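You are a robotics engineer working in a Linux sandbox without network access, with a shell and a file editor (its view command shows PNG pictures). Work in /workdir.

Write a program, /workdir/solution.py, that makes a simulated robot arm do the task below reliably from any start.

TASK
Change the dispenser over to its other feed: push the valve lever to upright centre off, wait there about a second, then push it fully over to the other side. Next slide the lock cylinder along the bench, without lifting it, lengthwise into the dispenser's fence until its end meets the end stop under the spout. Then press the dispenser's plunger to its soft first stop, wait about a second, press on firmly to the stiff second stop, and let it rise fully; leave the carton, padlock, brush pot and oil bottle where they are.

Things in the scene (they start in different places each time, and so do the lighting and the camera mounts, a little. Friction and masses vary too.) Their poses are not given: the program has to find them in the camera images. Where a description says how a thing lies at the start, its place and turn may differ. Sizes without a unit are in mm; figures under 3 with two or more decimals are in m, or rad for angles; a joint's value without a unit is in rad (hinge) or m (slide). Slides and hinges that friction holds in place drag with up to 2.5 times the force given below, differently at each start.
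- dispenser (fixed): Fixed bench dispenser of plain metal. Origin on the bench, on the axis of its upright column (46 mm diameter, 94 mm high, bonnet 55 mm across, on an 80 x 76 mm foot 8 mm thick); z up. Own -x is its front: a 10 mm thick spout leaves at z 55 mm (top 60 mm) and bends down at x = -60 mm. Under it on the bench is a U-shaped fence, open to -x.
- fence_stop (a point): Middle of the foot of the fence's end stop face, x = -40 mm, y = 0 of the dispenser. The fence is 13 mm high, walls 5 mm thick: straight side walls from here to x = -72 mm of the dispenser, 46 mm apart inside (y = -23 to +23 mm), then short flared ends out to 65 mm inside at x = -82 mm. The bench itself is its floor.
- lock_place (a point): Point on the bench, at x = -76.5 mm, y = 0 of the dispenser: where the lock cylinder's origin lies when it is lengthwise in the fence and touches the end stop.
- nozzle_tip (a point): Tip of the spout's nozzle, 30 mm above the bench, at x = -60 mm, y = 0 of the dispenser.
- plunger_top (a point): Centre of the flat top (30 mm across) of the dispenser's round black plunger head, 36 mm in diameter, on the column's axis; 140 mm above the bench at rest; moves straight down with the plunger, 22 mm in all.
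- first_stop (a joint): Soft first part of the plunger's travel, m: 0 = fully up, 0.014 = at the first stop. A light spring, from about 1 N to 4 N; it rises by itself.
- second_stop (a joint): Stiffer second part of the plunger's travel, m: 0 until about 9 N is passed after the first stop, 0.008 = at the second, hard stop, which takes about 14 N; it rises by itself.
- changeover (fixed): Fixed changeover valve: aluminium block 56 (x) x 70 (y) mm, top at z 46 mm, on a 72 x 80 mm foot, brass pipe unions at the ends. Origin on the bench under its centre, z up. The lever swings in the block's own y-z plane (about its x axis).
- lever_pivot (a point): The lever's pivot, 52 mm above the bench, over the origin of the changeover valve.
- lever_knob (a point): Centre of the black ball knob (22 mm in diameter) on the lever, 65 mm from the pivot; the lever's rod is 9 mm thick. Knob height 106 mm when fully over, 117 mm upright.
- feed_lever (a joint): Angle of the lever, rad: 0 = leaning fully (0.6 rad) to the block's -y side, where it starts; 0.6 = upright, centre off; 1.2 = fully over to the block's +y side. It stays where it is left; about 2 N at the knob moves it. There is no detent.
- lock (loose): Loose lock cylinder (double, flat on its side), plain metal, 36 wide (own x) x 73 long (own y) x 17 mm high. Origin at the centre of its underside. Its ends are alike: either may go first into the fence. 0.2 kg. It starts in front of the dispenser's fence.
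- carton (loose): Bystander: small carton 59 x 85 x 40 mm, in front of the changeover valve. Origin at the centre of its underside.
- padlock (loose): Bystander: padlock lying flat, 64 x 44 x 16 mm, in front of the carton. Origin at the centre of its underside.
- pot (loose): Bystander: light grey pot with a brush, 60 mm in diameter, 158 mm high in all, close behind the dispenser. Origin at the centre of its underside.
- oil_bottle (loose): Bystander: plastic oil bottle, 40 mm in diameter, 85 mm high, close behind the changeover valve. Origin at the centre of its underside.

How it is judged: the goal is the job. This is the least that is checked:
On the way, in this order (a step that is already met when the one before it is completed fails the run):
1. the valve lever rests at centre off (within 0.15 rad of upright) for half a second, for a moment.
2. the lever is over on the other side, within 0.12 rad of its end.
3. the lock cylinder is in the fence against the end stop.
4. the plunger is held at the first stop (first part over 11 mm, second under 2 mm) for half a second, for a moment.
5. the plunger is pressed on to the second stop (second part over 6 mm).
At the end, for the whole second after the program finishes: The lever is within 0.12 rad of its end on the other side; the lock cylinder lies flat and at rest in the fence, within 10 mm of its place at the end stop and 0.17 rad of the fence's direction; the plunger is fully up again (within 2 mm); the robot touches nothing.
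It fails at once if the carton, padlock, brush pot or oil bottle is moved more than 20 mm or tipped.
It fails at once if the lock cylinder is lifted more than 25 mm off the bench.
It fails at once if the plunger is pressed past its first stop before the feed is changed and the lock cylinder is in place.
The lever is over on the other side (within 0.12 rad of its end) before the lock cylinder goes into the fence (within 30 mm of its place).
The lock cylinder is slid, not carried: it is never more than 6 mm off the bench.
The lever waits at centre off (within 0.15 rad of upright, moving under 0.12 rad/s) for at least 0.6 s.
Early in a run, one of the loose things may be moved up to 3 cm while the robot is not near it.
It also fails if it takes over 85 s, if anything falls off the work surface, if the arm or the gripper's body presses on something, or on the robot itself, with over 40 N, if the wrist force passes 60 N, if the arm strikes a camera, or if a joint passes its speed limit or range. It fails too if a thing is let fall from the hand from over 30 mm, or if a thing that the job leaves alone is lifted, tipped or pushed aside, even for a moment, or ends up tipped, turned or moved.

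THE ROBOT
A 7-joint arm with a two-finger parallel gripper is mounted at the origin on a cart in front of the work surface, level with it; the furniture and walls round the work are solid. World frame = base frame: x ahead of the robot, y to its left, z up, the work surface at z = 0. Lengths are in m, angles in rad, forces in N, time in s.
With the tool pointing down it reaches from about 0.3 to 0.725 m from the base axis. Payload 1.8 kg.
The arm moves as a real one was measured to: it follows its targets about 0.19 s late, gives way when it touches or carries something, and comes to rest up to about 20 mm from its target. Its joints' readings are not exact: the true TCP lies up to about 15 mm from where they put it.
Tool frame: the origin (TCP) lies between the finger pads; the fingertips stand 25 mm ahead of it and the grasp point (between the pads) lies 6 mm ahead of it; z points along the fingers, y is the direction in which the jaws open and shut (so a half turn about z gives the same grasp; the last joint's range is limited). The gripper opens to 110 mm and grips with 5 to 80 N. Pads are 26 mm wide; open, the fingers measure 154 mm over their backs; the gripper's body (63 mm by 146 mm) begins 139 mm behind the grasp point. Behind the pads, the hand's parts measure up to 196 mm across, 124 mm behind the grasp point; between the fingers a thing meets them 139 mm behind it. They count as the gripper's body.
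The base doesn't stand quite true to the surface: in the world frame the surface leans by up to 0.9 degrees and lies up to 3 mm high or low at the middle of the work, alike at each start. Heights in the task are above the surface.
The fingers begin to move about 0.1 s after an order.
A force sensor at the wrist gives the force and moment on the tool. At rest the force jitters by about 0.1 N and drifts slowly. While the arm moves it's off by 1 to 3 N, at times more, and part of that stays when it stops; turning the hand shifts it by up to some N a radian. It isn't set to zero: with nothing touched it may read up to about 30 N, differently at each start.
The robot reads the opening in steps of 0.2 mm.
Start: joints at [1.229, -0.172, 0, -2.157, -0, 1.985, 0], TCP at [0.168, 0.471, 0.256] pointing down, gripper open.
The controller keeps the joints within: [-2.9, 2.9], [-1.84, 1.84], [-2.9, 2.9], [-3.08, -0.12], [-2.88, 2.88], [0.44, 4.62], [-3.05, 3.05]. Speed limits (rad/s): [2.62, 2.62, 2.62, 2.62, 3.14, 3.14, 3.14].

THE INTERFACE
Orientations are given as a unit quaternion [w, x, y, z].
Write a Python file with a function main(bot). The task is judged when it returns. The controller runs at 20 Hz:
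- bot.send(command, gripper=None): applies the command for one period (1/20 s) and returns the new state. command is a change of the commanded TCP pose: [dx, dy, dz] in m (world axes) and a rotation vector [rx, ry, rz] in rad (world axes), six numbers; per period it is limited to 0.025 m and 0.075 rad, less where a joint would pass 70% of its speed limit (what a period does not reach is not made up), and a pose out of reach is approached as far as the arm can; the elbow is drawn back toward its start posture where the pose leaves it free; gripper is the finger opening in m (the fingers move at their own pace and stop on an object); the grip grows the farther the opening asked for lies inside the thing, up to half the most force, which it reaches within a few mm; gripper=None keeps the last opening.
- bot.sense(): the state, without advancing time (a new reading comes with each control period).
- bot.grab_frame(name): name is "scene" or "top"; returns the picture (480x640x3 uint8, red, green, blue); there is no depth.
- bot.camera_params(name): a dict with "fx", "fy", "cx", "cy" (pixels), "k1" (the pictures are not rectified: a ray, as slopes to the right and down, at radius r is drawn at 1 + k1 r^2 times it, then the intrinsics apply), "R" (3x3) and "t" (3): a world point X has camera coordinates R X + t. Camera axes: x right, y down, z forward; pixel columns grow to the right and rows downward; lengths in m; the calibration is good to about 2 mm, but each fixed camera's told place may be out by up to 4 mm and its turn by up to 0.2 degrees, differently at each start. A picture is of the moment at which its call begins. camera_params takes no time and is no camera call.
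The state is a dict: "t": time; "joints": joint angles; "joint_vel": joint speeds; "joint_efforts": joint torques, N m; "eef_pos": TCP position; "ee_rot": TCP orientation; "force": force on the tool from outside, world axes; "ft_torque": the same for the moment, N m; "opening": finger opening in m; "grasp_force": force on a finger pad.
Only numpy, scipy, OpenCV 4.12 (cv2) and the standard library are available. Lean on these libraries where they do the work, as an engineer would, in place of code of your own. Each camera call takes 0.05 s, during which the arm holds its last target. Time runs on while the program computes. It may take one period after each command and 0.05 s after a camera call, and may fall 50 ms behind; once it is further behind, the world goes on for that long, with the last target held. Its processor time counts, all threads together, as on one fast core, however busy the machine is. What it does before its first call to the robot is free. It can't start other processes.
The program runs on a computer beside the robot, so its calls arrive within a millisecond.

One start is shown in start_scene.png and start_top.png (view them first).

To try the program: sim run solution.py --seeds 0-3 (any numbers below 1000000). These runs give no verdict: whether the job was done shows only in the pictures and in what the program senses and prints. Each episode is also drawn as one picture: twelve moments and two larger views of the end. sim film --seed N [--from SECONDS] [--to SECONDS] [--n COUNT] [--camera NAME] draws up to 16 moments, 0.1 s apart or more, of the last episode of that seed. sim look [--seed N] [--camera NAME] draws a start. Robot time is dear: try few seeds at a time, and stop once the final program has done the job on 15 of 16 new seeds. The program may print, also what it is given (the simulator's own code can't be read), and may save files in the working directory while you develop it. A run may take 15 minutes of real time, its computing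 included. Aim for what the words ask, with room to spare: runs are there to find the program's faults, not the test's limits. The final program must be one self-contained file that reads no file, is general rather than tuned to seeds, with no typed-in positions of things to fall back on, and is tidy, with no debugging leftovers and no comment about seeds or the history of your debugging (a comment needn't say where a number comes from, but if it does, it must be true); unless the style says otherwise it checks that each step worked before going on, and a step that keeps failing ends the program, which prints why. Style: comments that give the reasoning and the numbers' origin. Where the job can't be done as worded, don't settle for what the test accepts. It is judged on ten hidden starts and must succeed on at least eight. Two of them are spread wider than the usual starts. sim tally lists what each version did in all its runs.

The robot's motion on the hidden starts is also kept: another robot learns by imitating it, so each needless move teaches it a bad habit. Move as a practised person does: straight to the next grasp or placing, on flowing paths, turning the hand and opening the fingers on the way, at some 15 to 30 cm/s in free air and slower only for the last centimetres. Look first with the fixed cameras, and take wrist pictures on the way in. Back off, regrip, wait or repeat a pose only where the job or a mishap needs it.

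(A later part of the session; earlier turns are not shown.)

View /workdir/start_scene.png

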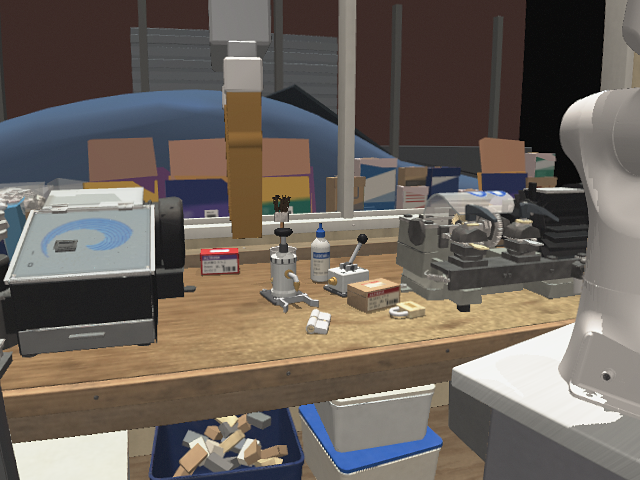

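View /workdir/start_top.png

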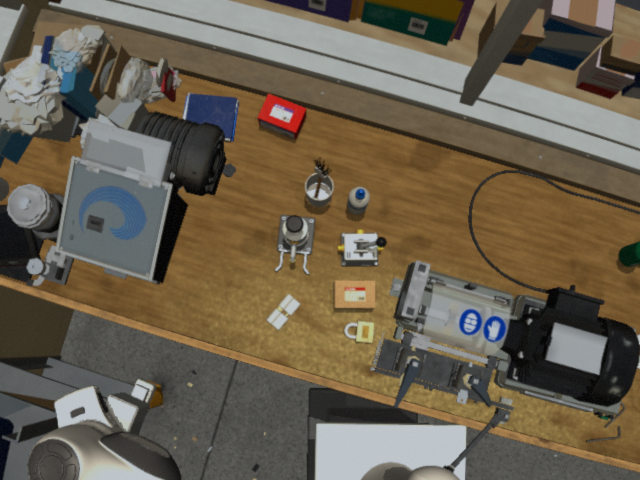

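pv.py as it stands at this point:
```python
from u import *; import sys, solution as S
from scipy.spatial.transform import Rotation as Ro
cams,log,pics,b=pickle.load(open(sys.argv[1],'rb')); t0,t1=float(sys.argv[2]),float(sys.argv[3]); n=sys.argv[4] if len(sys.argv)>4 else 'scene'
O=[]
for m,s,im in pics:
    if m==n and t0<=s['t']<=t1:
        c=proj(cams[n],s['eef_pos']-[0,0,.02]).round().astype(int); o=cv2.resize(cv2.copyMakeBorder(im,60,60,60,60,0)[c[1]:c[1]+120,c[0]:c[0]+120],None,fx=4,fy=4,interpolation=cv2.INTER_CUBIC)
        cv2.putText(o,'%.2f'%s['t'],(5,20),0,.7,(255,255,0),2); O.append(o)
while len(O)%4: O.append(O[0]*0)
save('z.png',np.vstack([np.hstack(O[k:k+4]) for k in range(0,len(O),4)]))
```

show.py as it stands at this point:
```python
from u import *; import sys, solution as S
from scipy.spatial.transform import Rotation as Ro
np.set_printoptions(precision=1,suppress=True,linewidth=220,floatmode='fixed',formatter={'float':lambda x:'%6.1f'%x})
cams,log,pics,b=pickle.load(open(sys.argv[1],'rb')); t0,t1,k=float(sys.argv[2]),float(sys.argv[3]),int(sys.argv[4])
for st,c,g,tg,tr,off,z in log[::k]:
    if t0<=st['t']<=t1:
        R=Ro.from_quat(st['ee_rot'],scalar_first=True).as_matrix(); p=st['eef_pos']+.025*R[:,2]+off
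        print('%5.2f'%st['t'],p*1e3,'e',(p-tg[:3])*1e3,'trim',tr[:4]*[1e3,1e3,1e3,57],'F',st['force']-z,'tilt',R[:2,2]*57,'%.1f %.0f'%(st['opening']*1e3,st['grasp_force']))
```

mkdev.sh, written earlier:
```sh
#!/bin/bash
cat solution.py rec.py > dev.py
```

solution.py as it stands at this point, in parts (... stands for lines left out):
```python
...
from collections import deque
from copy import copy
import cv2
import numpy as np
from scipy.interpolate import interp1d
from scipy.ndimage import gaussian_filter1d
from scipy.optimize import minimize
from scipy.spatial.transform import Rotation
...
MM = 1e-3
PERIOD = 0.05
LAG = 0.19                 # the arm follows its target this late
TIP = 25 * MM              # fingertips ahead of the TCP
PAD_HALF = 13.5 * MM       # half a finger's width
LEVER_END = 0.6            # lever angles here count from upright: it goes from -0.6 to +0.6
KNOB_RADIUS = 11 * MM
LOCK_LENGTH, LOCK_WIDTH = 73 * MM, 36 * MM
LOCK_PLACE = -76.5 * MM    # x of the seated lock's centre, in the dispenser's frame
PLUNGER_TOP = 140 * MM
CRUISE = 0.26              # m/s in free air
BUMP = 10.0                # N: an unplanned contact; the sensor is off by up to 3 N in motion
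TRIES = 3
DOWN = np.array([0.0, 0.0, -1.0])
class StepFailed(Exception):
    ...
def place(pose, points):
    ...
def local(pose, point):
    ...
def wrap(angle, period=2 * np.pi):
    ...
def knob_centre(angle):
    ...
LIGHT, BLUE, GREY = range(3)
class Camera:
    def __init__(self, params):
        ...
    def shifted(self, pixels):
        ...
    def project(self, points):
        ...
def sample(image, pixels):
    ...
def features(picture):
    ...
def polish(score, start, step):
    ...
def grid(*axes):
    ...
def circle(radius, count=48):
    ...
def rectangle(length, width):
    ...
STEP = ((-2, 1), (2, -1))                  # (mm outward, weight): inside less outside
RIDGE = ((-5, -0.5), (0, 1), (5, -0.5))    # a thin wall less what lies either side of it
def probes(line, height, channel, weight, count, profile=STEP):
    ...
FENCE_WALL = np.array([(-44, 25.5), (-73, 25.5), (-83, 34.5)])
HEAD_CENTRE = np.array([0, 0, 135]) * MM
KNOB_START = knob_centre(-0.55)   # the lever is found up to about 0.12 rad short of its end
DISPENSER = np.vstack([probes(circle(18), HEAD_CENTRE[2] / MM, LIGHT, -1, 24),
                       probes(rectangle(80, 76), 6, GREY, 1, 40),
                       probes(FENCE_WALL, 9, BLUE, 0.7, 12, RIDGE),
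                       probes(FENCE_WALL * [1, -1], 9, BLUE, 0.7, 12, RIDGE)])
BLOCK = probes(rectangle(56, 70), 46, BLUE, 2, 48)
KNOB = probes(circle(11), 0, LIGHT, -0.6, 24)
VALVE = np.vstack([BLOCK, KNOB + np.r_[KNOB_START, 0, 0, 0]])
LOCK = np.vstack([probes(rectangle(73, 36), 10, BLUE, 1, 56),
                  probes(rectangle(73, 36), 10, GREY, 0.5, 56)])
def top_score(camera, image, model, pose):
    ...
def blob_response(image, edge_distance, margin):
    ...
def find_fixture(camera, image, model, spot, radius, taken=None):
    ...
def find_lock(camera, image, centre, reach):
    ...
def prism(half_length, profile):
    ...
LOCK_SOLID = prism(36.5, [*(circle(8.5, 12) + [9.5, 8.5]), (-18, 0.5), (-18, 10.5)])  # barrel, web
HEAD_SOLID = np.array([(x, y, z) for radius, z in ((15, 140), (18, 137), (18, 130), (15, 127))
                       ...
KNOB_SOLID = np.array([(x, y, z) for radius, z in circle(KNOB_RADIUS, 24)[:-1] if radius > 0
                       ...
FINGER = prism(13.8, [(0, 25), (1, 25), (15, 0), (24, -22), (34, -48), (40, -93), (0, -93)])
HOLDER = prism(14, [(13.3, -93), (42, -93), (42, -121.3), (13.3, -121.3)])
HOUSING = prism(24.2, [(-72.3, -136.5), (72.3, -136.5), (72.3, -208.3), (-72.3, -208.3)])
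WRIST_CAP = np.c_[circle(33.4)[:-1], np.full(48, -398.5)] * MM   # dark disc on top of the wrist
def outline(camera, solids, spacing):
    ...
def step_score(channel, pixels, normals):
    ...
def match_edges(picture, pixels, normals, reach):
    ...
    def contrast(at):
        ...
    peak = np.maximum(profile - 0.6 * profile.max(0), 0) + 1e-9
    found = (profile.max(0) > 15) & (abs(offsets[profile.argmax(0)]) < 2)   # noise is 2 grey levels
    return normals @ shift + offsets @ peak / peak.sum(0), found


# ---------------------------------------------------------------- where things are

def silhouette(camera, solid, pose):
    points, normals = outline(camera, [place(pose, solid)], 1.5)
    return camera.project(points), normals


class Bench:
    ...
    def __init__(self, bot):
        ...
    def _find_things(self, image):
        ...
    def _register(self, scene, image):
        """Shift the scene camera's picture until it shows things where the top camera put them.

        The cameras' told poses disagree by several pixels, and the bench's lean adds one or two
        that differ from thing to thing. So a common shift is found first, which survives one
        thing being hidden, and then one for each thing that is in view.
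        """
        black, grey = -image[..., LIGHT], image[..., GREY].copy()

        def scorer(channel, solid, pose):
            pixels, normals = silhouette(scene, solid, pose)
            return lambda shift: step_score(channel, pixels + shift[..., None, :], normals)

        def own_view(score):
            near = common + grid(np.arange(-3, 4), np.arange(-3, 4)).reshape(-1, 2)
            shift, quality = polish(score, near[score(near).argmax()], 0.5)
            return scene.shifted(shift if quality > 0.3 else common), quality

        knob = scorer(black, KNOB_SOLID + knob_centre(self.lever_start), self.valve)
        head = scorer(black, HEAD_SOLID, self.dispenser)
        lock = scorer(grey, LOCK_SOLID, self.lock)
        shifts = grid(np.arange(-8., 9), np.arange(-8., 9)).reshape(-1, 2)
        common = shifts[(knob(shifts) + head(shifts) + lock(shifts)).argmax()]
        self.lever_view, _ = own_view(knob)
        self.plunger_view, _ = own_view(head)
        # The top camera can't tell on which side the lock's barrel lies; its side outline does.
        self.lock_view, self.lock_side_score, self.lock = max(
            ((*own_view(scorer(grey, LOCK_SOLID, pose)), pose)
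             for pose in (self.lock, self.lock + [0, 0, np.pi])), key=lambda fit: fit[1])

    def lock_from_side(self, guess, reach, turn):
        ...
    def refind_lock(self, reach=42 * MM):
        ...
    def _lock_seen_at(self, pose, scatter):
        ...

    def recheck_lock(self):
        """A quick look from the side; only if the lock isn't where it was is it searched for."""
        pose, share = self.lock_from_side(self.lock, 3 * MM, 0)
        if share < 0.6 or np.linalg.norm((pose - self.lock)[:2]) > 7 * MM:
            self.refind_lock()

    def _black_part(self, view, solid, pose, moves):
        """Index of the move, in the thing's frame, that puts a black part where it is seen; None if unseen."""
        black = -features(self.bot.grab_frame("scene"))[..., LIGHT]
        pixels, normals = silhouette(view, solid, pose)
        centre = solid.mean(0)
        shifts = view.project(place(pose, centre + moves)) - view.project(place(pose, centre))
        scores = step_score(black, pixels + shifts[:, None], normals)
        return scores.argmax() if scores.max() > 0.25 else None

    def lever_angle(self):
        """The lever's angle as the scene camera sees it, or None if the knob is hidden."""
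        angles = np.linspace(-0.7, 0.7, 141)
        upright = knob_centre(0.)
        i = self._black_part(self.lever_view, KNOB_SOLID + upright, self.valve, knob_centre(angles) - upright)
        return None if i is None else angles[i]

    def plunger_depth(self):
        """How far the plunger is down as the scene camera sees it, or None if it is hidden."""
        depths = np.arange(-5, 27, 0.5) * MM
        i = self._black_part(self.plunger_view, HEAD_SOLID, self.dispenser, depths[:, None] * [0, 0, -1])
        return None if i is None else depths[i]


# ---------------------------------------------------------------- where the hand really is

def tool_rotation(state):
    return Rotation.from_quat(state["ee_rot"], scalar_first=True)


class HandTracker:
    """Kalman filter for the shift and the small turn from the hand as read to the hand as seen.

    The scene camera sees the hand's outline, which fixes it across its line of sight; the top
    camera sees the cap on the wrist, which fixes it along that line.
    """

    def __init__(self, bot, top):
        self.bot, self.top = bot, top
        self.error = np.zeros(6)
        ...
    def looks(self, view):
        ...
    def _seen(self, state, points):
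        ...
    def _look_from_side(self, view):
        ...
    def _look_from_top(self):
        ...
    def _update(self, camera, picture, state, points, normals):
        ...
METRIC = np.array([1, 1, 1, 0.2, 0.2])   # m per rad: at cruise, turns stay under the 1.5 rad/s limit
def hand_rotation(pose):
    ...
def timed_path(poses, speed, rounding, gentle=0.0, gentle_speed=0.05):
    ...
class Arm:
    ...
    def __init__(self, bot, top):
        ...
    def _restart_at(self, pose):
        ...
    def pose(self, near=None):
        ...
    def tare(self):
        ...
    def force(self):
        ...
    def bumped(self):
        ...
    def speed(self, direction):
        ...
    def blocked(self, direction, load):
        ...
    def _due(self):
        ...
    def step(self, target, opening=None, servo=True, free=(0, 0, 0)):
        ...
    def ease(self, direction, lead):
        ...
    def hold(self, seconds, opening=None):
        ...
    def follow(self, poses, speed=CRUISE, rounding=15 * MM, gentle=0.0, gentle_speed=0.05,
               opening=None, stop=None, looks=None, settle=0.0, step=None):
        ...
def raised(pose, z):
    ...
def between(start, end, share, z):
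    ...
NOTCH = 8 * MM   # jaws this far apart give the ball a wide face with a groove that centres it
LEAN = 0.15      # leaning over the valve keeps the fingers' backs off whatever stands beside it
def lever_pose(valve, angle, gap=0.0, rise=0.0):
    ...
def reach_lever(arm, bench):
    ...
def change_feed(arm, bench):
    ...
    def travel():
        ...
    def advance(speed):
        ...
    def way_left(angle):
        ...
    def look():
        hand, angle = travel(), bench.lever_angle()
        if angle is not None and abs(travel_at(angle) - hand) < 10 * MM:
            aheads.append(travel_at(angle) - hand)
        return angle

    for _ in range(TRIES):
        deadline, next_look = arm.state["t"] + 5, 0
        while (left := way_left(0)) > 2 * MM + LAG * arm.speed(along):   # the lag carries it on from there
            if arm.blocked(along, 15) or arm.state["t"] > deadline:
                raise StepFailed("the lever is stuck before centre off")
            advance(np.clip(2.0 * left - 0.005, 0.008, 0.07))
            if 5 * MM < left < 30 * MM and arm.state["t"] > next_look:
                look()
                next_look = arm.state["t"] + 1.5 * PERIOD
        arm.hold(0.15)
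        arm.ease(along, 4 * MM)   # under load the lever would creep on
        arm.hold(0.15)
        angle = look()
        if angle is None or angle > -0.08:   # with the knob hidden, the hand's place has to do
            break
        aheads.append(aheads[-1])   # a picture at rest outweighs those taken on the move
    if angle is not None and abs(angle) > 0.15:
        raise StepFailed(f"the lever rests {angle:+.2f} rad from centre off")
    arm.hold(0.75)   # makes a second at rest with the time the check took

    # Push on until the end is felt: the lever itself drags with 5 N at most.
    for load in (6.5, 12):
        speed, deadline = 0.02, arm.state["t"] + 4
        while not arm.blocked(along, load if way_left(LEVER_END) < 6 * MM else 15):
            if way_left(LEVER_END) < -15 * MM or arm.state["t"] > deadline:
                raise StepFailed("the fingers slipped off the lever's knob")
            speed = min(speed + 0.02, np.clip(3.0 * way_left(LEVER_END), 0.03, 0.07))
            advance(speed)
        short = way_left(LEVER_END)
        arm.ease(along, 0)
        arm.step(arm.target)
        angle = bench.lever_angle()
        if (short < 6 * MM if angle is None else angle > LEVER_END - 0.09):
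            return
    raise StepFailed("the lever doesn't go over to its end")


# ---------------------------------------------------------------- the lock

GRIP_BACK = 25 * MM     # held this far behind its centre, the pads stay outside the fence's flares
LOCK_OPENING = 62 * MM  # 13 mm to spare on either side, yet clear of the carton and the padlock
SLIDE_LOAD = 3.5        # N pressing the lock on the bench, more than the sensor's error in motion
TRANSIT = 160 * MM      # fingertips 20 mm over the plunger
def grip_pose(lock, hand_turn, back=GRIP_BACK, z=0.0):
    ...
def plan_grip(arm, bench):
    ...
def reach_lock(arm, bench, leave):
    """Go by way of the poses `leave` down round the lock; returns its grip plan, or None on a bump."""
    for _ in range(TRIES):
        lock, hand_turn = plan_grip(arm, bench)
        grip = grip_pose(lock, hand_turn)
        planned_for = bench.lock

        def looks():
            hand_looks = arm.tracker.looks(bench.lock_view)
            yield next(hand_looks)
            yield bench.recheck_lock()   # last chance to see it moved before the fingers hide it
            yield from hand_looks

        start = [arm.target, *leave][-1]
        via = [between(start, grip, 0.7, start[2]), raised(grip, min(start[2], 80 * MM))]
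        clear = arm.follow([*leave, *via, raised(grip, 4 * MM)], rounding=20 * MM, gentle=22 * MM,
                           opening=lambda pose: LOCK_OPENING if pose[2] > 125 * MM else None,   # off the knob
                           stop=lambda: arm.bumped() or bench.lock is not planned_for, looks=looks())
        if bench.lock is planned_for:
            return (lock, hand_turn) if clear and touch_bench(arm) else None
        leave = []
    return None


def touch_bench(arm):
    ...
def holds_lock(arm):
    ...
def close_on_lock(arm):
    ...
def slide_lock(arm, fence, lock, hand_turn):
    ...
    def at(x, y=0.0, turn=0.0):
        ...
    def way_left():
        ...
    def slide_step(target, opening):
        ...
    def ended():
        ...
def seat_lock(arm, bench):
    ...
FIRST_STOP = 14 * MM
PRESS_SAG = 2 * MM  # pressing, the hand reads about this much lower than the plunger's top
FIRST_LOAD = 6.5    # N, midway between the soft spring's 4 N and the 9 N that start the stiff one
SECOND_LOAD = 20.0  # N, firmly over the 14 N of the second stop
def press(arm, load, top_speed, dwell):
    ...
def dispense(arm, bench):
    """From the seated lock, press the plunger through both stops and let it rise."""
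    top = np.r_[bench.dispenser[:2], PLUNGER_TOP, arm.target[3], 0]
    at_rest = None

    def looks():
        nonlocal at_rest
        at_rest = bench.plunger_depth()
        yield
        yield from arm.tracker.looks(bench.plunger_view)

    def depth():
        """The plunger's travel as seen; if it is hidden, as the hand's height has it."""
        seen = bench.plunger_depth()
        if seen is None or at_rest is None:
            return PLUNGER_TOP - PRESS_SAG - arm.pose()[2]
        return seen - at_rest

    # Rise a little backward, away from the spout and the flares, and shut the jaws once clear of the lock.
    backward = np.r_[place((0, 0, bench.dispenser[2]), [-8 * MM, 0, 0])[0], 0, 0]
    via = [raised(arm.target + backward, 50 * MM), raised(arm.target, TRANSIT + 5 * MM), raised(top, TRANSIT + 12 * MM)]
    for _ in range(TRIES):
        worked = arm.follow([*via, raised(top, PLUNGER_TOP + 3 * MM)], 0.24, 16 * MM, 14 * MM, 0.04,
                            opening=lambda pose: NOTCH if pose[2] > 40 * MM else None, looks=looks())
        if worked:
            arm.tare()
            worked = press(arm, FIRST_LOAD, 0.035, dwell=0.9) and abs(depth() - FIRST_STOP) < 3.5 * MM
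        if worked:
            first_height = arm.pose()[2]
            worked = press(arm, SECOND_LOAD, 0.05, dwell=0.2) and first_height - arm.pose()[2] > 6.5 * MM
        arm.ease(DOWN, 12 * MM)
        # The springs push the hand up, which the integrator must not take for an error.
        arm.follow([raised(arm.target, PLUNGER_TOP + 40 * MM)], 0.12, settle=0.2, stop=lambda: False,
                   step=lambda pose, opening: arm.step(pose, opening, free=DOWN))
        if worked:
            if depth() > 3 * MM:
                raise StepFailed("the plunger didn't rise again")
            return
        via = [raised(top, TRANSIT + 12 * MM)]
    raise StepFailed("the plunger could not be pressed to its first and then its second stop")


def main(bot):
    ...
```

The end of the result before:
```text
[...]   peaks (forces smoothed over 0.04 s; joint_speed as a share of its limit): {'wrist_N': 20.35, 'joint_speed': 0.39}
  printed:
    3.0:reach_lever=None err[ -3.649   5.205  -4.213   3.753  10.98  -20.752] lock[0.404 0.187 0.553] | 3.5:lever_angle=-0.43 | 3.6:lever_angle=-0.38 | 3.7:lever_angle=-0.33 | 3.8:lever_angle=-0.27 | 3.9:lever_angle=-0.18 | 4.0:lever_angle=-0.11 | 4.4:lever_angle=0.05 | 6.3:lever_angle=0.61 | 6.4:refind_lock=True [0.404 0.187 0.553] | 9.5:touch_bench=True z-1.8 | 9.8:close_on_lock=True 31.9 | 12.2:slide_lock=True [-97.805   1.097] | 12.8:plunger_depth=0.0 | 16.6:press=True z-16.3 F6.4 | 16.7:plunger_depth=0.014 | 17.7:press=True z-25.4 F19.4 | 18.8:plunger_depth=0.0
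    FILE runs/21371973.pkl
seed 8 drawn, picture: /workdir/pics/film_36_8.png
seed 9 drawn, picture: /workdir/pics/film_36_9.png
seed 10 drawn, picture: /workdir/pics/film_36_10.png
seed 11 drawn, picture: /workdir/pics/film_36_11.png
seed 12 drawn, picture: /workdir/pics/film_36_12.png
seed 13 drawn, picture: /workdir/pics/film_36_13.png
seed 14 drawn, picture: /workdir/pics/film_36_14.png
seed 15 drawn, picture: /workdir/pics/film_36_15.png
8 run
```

```bash
cd /workdir; python3 pv.py runs/21083726.pkl 4.9 11; cp z.png z1.png; python3 pv.py runs/21275325.pkl 13.3 14;  python3 -c "
import cv2,numpy as np
cv2.imwrite('z.png',np.vstack([cv2.imread('z1.png'),cv2.imread('z.png')]))"; python3 show.py runs/21083726.pkl 6.5 9 3;python3 show.py runs/21275325.pkl 3.6 5.3 1
```

View /workdir/z.png

```text
 6.56 [ 661.8  123.5  105.3] e [  12.3  -24.1   -0.6] trim [  -0.2    0.0    4.1   -0.1] F [  -0.6   -5.2    1.6] tilt [   2.8   -8.5] 7.9 3
 6.71 [ 658.4  131.7  105.6] e [  12.8  -25.7    1.3] trim [  -0.9   -0.2    4.3   -0.1] F [   0.3   -5.0    0.4] tilt [   2.8   -8.4] 7.9 3
 6.86 [ 654.3  141.6  104.1] e [  12.0  -24.2    2.3] trim [  -1.6   -0.5    4.5   -0.1] F [   1.1   -4.8    0.1] tilt [   2.7   -8.3] 7.9 2
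 7.01 [ 650.1  150.2  101.8] e [   9.7  -20.2    3.3] trim [  -2.1   -0.7    4.5   -0.1] F [   2.1   -4.4   -1.3] tilt [   2.6   -8.4] 7.9 3
 7.16 [ 647.9  155.1   99.5] e [   9.1  -19.5    5.6] trim [  -2.5   -0.9    4.4   -0.1] F [   3.2   -4.9   -0.8] tilt [   2.7   -8.5] 7.9 3
 7.31 [ 647.5  156.2   98.6] e [  10.4  -22.5    6.3] trim [  -2.9   -1.0    3.7   -0.1] F [   2.3   -6.4    2.5] tilt [   2.8   -8.7] 8.2 4
 7.51 [ 647.8  155.1   98.4] e [   2.7   -3.5    6.4] trim [  -3.2   -1.2    2.1   -0.1] F [   0.7   -1.7    1.7] tilt [   2.9   -9.0] 8.2 2
 7.66 [ 646.0  152.3   95.1] e [   2.5  -10.5    0.7] trim [  -3.4   -1.2    0.5    0.0] F [  -0.1   -1.2    0.6] tilt [   2.7   -9.0] 7.9 1
 7.81 [ 645.7  153.2   94.2] e [   3.9  -13.8    0.4] trim [  -2.9   -1.1    0.2    0.1] F [   0.6   -3.0    2.0] tilt [   2.7   -9.0] 7.9 2
 7.96 [ 645.6  153.9   94.3] e [   5.4  -17.3    0.9] trim [  -2.5   -0.9    0.1    0.2] F [   1.4   -4.2    2.4] tilt [   2.7   -8.9] 7.9 2
 8.11 [ 645.6  154.5   94.3] e [   7.1  -20.9    1.3] trim [  -2.2   -0.8   -0.1    0.2] F [   2.1   -5.8    2.3] tilt [   2.8   -8.9] 7.9 3
 8.26 [ 645.7  154.8   94.4] e [   8.9  -24.7    1.6] trim [  -1.9   -0.7   -0.4    0.3] F [   2.7   -7.1    2.3] tilt [   2.8   -9.0] 7.9 4
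 8.41 [ 645.8  155.2   94.5] e [  10.6  -28.5    1.9] trim [  -1.7   -0.6   -0.9    0.3] F [   2.8   -8.0    1.8] tilt [   2.9   -9.2] 7.9 4
 8.56 [ 645.9  155.7   94.6] e [  12.4  -32.2    2.4] trim [  -1.5   -0.5   -1.5    0.2] F [   3.7   -9.0    1.5] tilt [   3.0   -9.4] 7.9 5
 8.71 [ 645.9  156.1   94.7] e [  14.1  -36.0    2.7] trim [  -1.4   -0.5   -2.1    0.2] F [   3.9   -9.7    1.8] tilt [   3.2   -9.6] 7.9 5
 8.86 [ 646.0  156.5   94.7] e [  15.8  -39.8    3.0] trim [  -1.4   -0.5   -2.9    0.2] F [   5.0  -11.3    1.9] tilt [   3.3   -9.9] 7.9 6
 3.63 [ 633.3   37.5  109.2] e [   2.8    2.9   11.6] trim [   8.5    3.0   -0.6    0.8] F [  -0.4    0.2   -0.3] tilt [   1.2   -9.2] 7.9 0
 3.73 [ 633.9   36.4  102.6] e [   3.4    2.0    6.6] trim [   8.2    2.9   -0.9    0.7] F [   0.3   -0.4   -0.0] tilt [   1.2   -9.2] 7.9 0
 3.78 [ 633.7   35.7   99.8] e [   4.0   -2.1    0.4] trim [   7.8    2.7   -1.1    0.7] F [   0.2   -0.1   -0.2] tilt [   1.2   -9.2] 7.9 0
 3.83 [ 633.5   35.2   97.6] e [   4.7   -6.0   -1.4] trim [   7.5    2.6   -1.3    0.6] F [   0.6   -0.3   -0.6] tilt [   1.1   -9.1] 7.9 0
 3.88 [ 633.1   35.3   96.3] e [   5.1   -9.3   -2.4] trim [   7.2    2.6   -1.2    0.6] F [   0.4   -0.7   -0.4] tilt [   1.1   -9.1] 7.9 0
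 3.93 [ 632.7   36.4   95.8] e [   5.6  -11.6   -3.1] trim [   6.9    2.5   -1.1    0.6] F [   0.6   -0.6    0.1] tilt [   1.0   -9.0] 7.9 0
 3.98 [ 632.5   38.4   95.3] e [   6.2  -13.0   -4.1] trim [   6.7    2.4   -0.9    0.5] F [   0.1   -2.0    0.9] tilt [   1.0   -8.9] 7.9 1
 4.03 [ 632.3   40.1   95.1] e [   6.9  -14.7   -5.3] trim [   6.4    2.4   -0.6    0.5] F [   0.4   -4.9    2.8] tilt [   1.0   -8.8] 7.9 3
 4.08 [ 632.4   40.5   95.3] e [   7.8  -17.5   -5.6] trim [   6.1    2.3   -0.2    0.4] F [  -0.2   -5.6    2.4] tilt [   1.0   -8.9] 7.9 3
 4.13 [ 632.5   41.0   95.8] e [   8.7  -20.1   -5.3] trim [   5.8    2.2    0.2    0.3] F [  -1.4   -6.0    2.3] tilt [   1.1   -9.0] 7.9 3
 4.18 [ 632.7   42.0   96.3] e [   9.6  -22.2   -4.9] trim [   5.5    2.1    0.6    0.2] F [  -2.5   -6.5    3.4] tilt [   1.2   -9.1] 7.9 3
 4.23 [ 632.6   43.3   96.8] e [  10.3  -24.0   -4.6] trim [   5.1    2.0    1.0    0.2] F [  -2.9   -7.4    4.1] tilt [   1.3   -9.2] 7.9 4
 4.28 [ 632.3   44.7   97.6] e [  10.7  -25.6   -4.1] trim [   4.7    1.9    1.3    0.1] F [  -2.9   -7.6    4.5] tilt [   1.3   -9.3] 7.9 4
 4.33 [ 631.9   46.5   98.7] e [  11.0  -26.6   -3.4] trim [   4.3    1.8    1.7    0.1] F [  -2.2   -6.9    4.1] tilt [   1.4   -9.3] 8.2 4
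 4.38 [ 631.4   48.9   99.9] e [  11.1  -26.7   -2.7] trim [   3.9    1.7    1.9    0.0] F [  -2.8   -6.3    4.5] tilt [   1.5   -9.3] 8.2 4
 4.48 [ 630.0   55.2  102.6] e [  11.0  -25.0   -0.4] trim [   3.4    1.6    2.0   -0.0] F [  -2.6   -6.1    5.1] tilt [   1.7   -9.3] 8.2 4
 4.58 [ 628.5   62.3  104.7] e [  10.3  -21.2    0.5] trim [   3.0    1.5    2.0   -0.1] F [  -2.1   -5.3    5.0] tilt [   1.8   -9.0] 8.2 3
 4.68 [ 627.2   69.2  105.8] e [   9.0  -14.3    1.5] trim [   2.5    1.4    1.8   -0.1] F [  -2.2   -4.7    4.0] tilt [   1.8   -8.8] 8.2 3
 4.73 [ 626.6   72.3  106.0] e [   8.3  -11.2    1.7] trim [   2.5    1.4    1.8   -0.1] F [  -1.7   -4.0    4.0] tilt [   1.9   -8.7] 8.2 3
 4.78 [ 626.0   74.8  106.0] e [   7.8   -8.7    1.7] trim [   2.5    1.4    1.8   -0.1] F [  -1.5   -3.3    3.9] tilt [   1.9   -8.6] 8.2 2
 4.83 [ 625.6   76.7  105.9] e [   5.8   -0.6    1.6] trim [   2.5    1.4    1.8   -0.1] F [  -1.5   -3.2    3.1] tilt [   1.9   -8.5] 7.9 2
 4.88 [ 625.3   78.0  105.7] e [   5.6    0.7    1.4] trim [   2.5    1.4    1.8   -0.1] F [  -1.1   -2.5    3.1] tilt [   1.9   -8.5] 7.9 2
 4.93 [ 625.2   78.4  105.5] e [   5.4    1.0    1.2] trim [   2.5    1.4    1.8   -0.1] F [  -0.5   -2.3    2.8] tilt [   1.8   -8.4] 7.9 2
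 5.03 [ 625.1   77.5  105.0] e [   5.3    0.2    0.8] trim [   2.5    1.4    1.8   -0.1] F [   0.2   -1.0    0.7] tilt [   1.8   -8.3] 7.9 0
 5.08 [ 624.9   77.4  104.6] e [   5.1    0.1    0.4] trim [   2.5    1.4    1.8   -0.1] F [   0.7   -1.0    0.7] tilt [   1.7   -8.3] 7.9 0
 5.13 [ 624.7   77.6  104.4] e [   4.9    0.3    0.2] trim [   2.5    1.4    1.8   -0.1] F [   0.6   -1.0    1.1] tilt [   1.7   -8.2] 7.9 1
 5.18 [ 624.6   77.8  104.2] e [   4.9    0.4   -0.0] trim [   2.5    1.4    1.8   -0.1] F [   0.5   -1.1    1.5] tilt [   1.7   -8.2] 7.9 1
 5.23 [ 624.6   77.8  104.1] e [   4.8    0.4   -0.2] trim [   2.5    1.4    1.8   -0.1] F [   0.8   -1.4    1.3] tilt [   1.7   -8.1] 7.9 1
 5.28 [ 624.5   77.8  103.9] e [   4.7    0.4   -0.3] trim [   2.5    1.4    1.8   -0.1] F [   0.5   -1.0    1.5] tilt [   1.6   -8.1] 7.9 1
```

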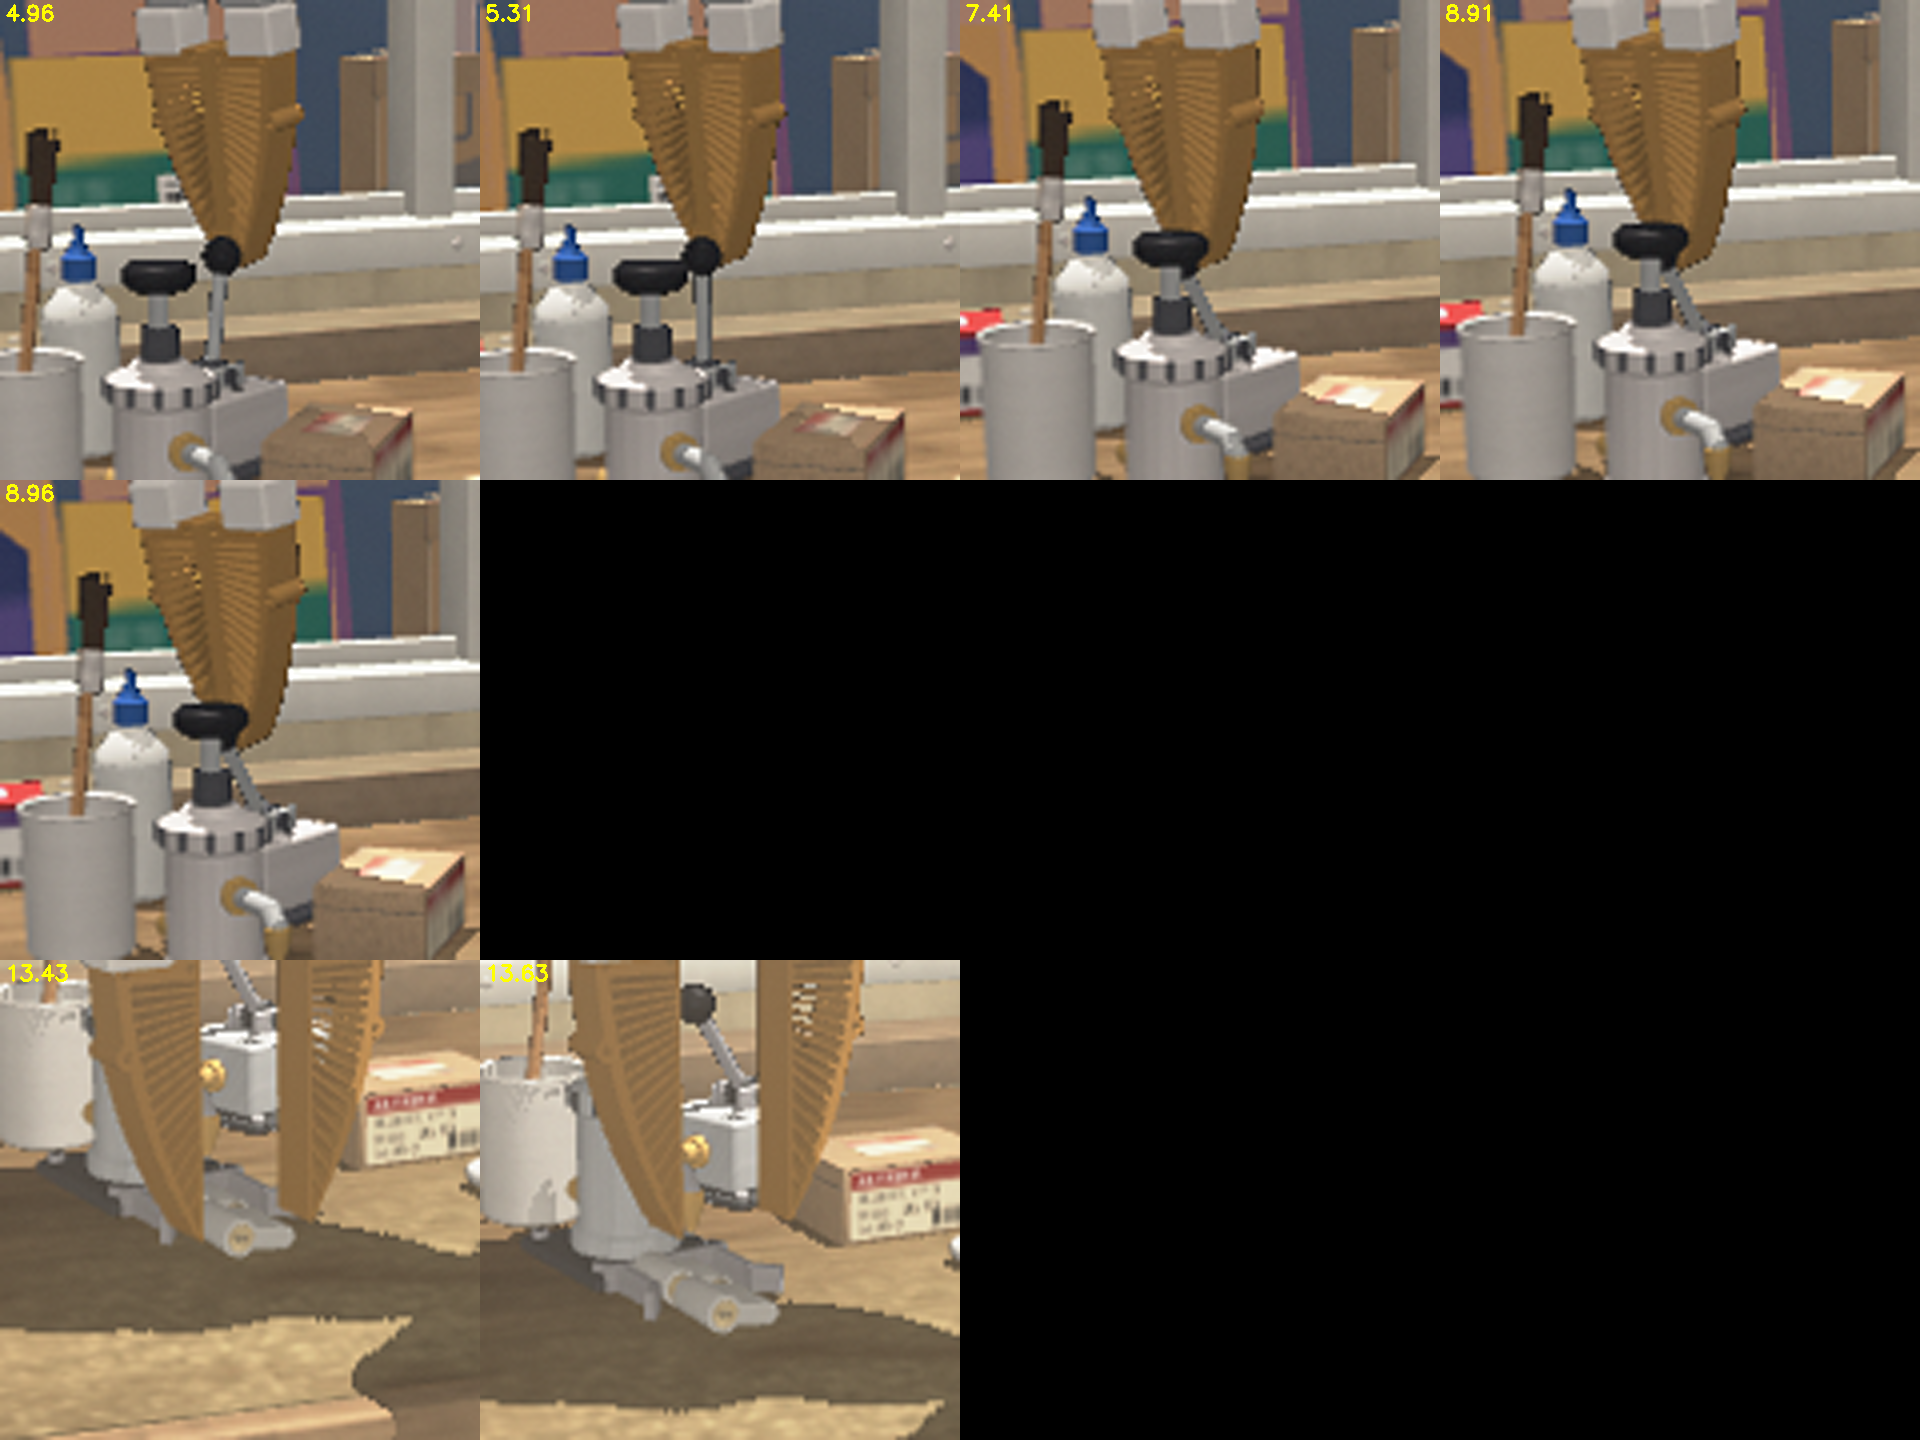

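```bash
cd /workdir; cat > e5.py <<'E'
exec(open('ed.py').read())
sect("    def _black_part","# ---------------------------------------------------------------- where the hand",'''    def _black_part(self, view, solid, pose, moves):
        """Index of the move, in the thing's frame, that puts a black part where it is seen; None if unseen."""
        black = -features(self.bot.grab_frame("scene"))[..., LIGHT]
        pixels, normals = silhouette(view, solid, pose)
        centre = solid.mean(0)
        shifts = view.project(place(pose, centre + moves)) - view.project(place(pose, centre))
        scores = step_score(black, pixels + shifts[:, None], normals)
        return scores.argmax() if scores.max() > 0.3 else None   # in full view it scores 0.4 to 0.9

    def lever_angle(self, expected):
        """The lever's angle as the scene camera sees it, or None if the knob is hidden.

        Where the knob passes the plunger's head in the picture, the two can't be told apart.
        """
        angles = np.linspace(-0.7, 0.7, 141)
        head = np.float32(silhouette(self.plunger_view, HEAD_SOLID, self.dispenser)[0])
        knobs = self.lever_view.project(place(self.valve, knob_centre(angles)))
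        clear = np.array([cv2.pointPolygonTest(head, tuple(knob), True) < -4 for knob in knobs])   # pixels
        if not clear[abs(angles - expected) < 0.06].all():
            return None
        upright = knob_centre(0.0)
        i = self._black_part(self.lever_view, KNOB_SOLID + upright, self.valve, knob_centre(angles[clear]) - upright)
        return None if i is None else angles[clear][i]

    def plunger_depth(self):
        """How far the plunger is down as the scene camera sees it, or None if it is or was hidden."""
        if not self.plunger_registered:
            return None
        depths = np.arange(-5, 27, 0.5) * MM
        i = self._black_part(self.plunger_view, HEAD_SOLID, self.dispenser, depths[:, None] * DOWN)
        return None if i is None else depths[i]


''')
rep("        self.plunger_view, _ = own_view(head)\n","        self.plunger_view, quality = own_view(head)\n        self.plunger_registered = quality > IN_VIEW\n")
rep("quality > 0.3 else common","quality > IN_VIEW else common")
rep("scores.max() > 0.3 else None   # in full view it scores 0.4 to 0.9","scores.max() > IN_VIEW else None")
rep("def silhouette(","IN_VIEW = 0.3   # least outline score of a thing that is seen; in full view they score 0.4 to 0.9\n\n\ndef silhouette(")
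rep("        hand, angle = travel(), bench.lever_angle()\n","        hand = travel()\n        angle = bench.lever_angle(np.interp(hand, travel_at.y, angles))\n")
rep('''        arm.hold(0.15)
        arm.ease(along, 4 * MM)   # under load the lever would creep on
''','''        arm.ease(along, left + 7 * MM)   # 7 mm past centre is the arm's give under the lever's usual drag
        arm.hold(0.2)
        arm.ease(along, 4 * MM)          # under load the lever would creep on
''')
sect("        arm.step(arm.target)\n        angle = bench.lever_angle()","    raise StepFailed(\"the lever doesn't go over",'''        arm.step(arm.target)
        angle = bench.lever_angle(LEVER_END)
        # A stop felt just where the end should be is the end; one felt earlier needs the picture's word.
        if short < 4 * MM or (angle is not None and angle > LEVER_END - 0.07):
            return
''')
sect("    at_rest = None\n","    # Rise a little",'''
    def depth():
        """The plunger's travel as seen; if it is hidden, as the hand's height has it."""
        seen = bench.plunger_depth()
        return PLUNGER_TOP - PRESS_SAG - arm.pose()[2] if seen is None else seen

''')
rep("else None, looks=looks())\n        if worked:","else None,\n                            looks=arm.tracker.looks(bench.plunger_view))\n        if worked:")
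done()
E
python3 e5.py; ./mkdev.sh
cat > ends.py <<'E'
from u import *; import sys,re
txt=open(sys.argv[1]).read(); O=[]
for sd,fn in zip(re.findall(r'seed (\d+): ran',txt),re.findall(r'FILE (\S+)',txt)):
    cams,log,pics,b=pickle.load(open(fn,'rb')); sc=[p[2] for p in pics if p[0]=='scene']
    c=proj(cams['scene'],np.r_[(b['dispenser'][:2]*.3+b['valve'][:2]*.7)-[.04,0],.04]).astype(int)
    cr=lambda im:cv2.resize(im[c[1]-75:c[1]+65,c[0]-105:c[0]+105],None,fx=2.2,fy=2.2,interpolation=cv2.INTER_CUBIC)
    o=np.hstack([cr(sc[0]),cr(sc[-1])]); cv2.putText(o,sd,(5,25),0,.9,(255,0,0),2); O.append(o)
if len(O)%2: O.append(O[0]*0)
save('z.png',np.vstack([np.hstack(O[k:k+2]) for k in range(0,len(O),2)]))
E
python3 ends.py o1.txt
```

View /workdir/z.png

```bash
cd /workdir; sim tally
```

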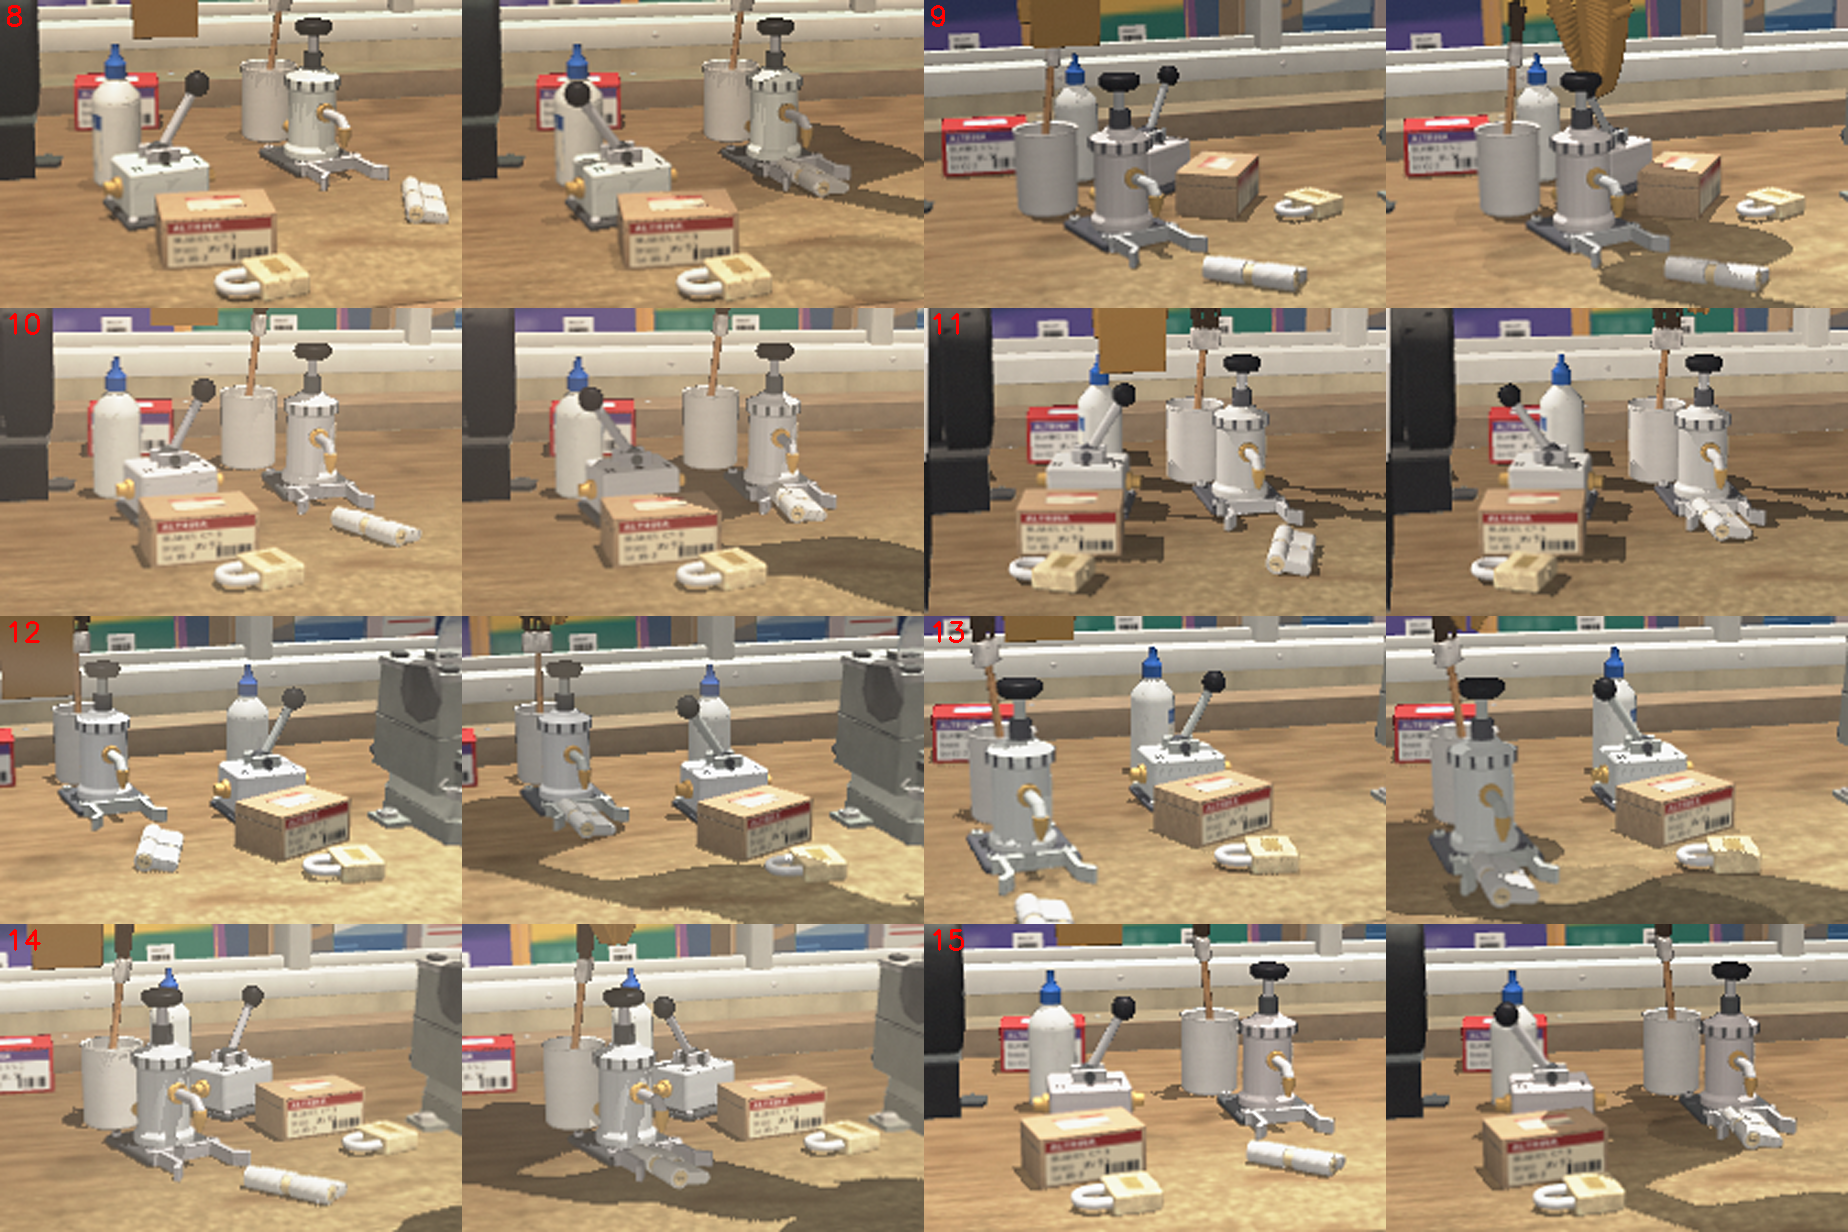

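```text
version 1, probe.py: 1 runs, on seeds 0; peak wrist force 0 N, highest fall 0 mm, largest shift of a thing to be left alone 0 mm
version 2, probe.py: 15 runs, on seeds 1-15; peak wrist force 0 N, highest fall 0 mm, largest shift of a thing to be left alone 0 mm
version 3, probe2.py: 1 runs, on seeds 3; peak wrist force 1 N, highest fall 0 mm, largest shift of a thing to be left alone 0 mm
version 4, dev.py: 1 runs, on seeds 3; peak wrist force 10 N, highest fall 0 mm, largest shift of a thing to be left alone 0 mm
version 5, dev.py: 1 runs, on seeds 0; peak wrist force 8 N, highest fall 0 mm, largest shift of a thing to be left alone 0 mm
version 6, dev.py: 1 runs, on seeds 0; peak wrist force 21 N, highest fall 0 mm, largest shift of a thing to be left alone 0 mm
version 7, dev.py: 4 runs, on seeds 1-4; peak wrist force 20 N, highest fall 0 mm, largest shift of a thing to be left alone 0 mm
version 8, dev.py: 4 runs, on seeds 1,5-7; peak wrist force 20 N, highest fall 0 mm, largest shift of a thing to be left alone 0 mm
version 9, dev.py: 8 runs, on seeds 8-15; peak wrist force 20 N, highest fall 0 mm, largest shift of a thing to be left alone 0 mm
The program as it stands hasn't run.
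```

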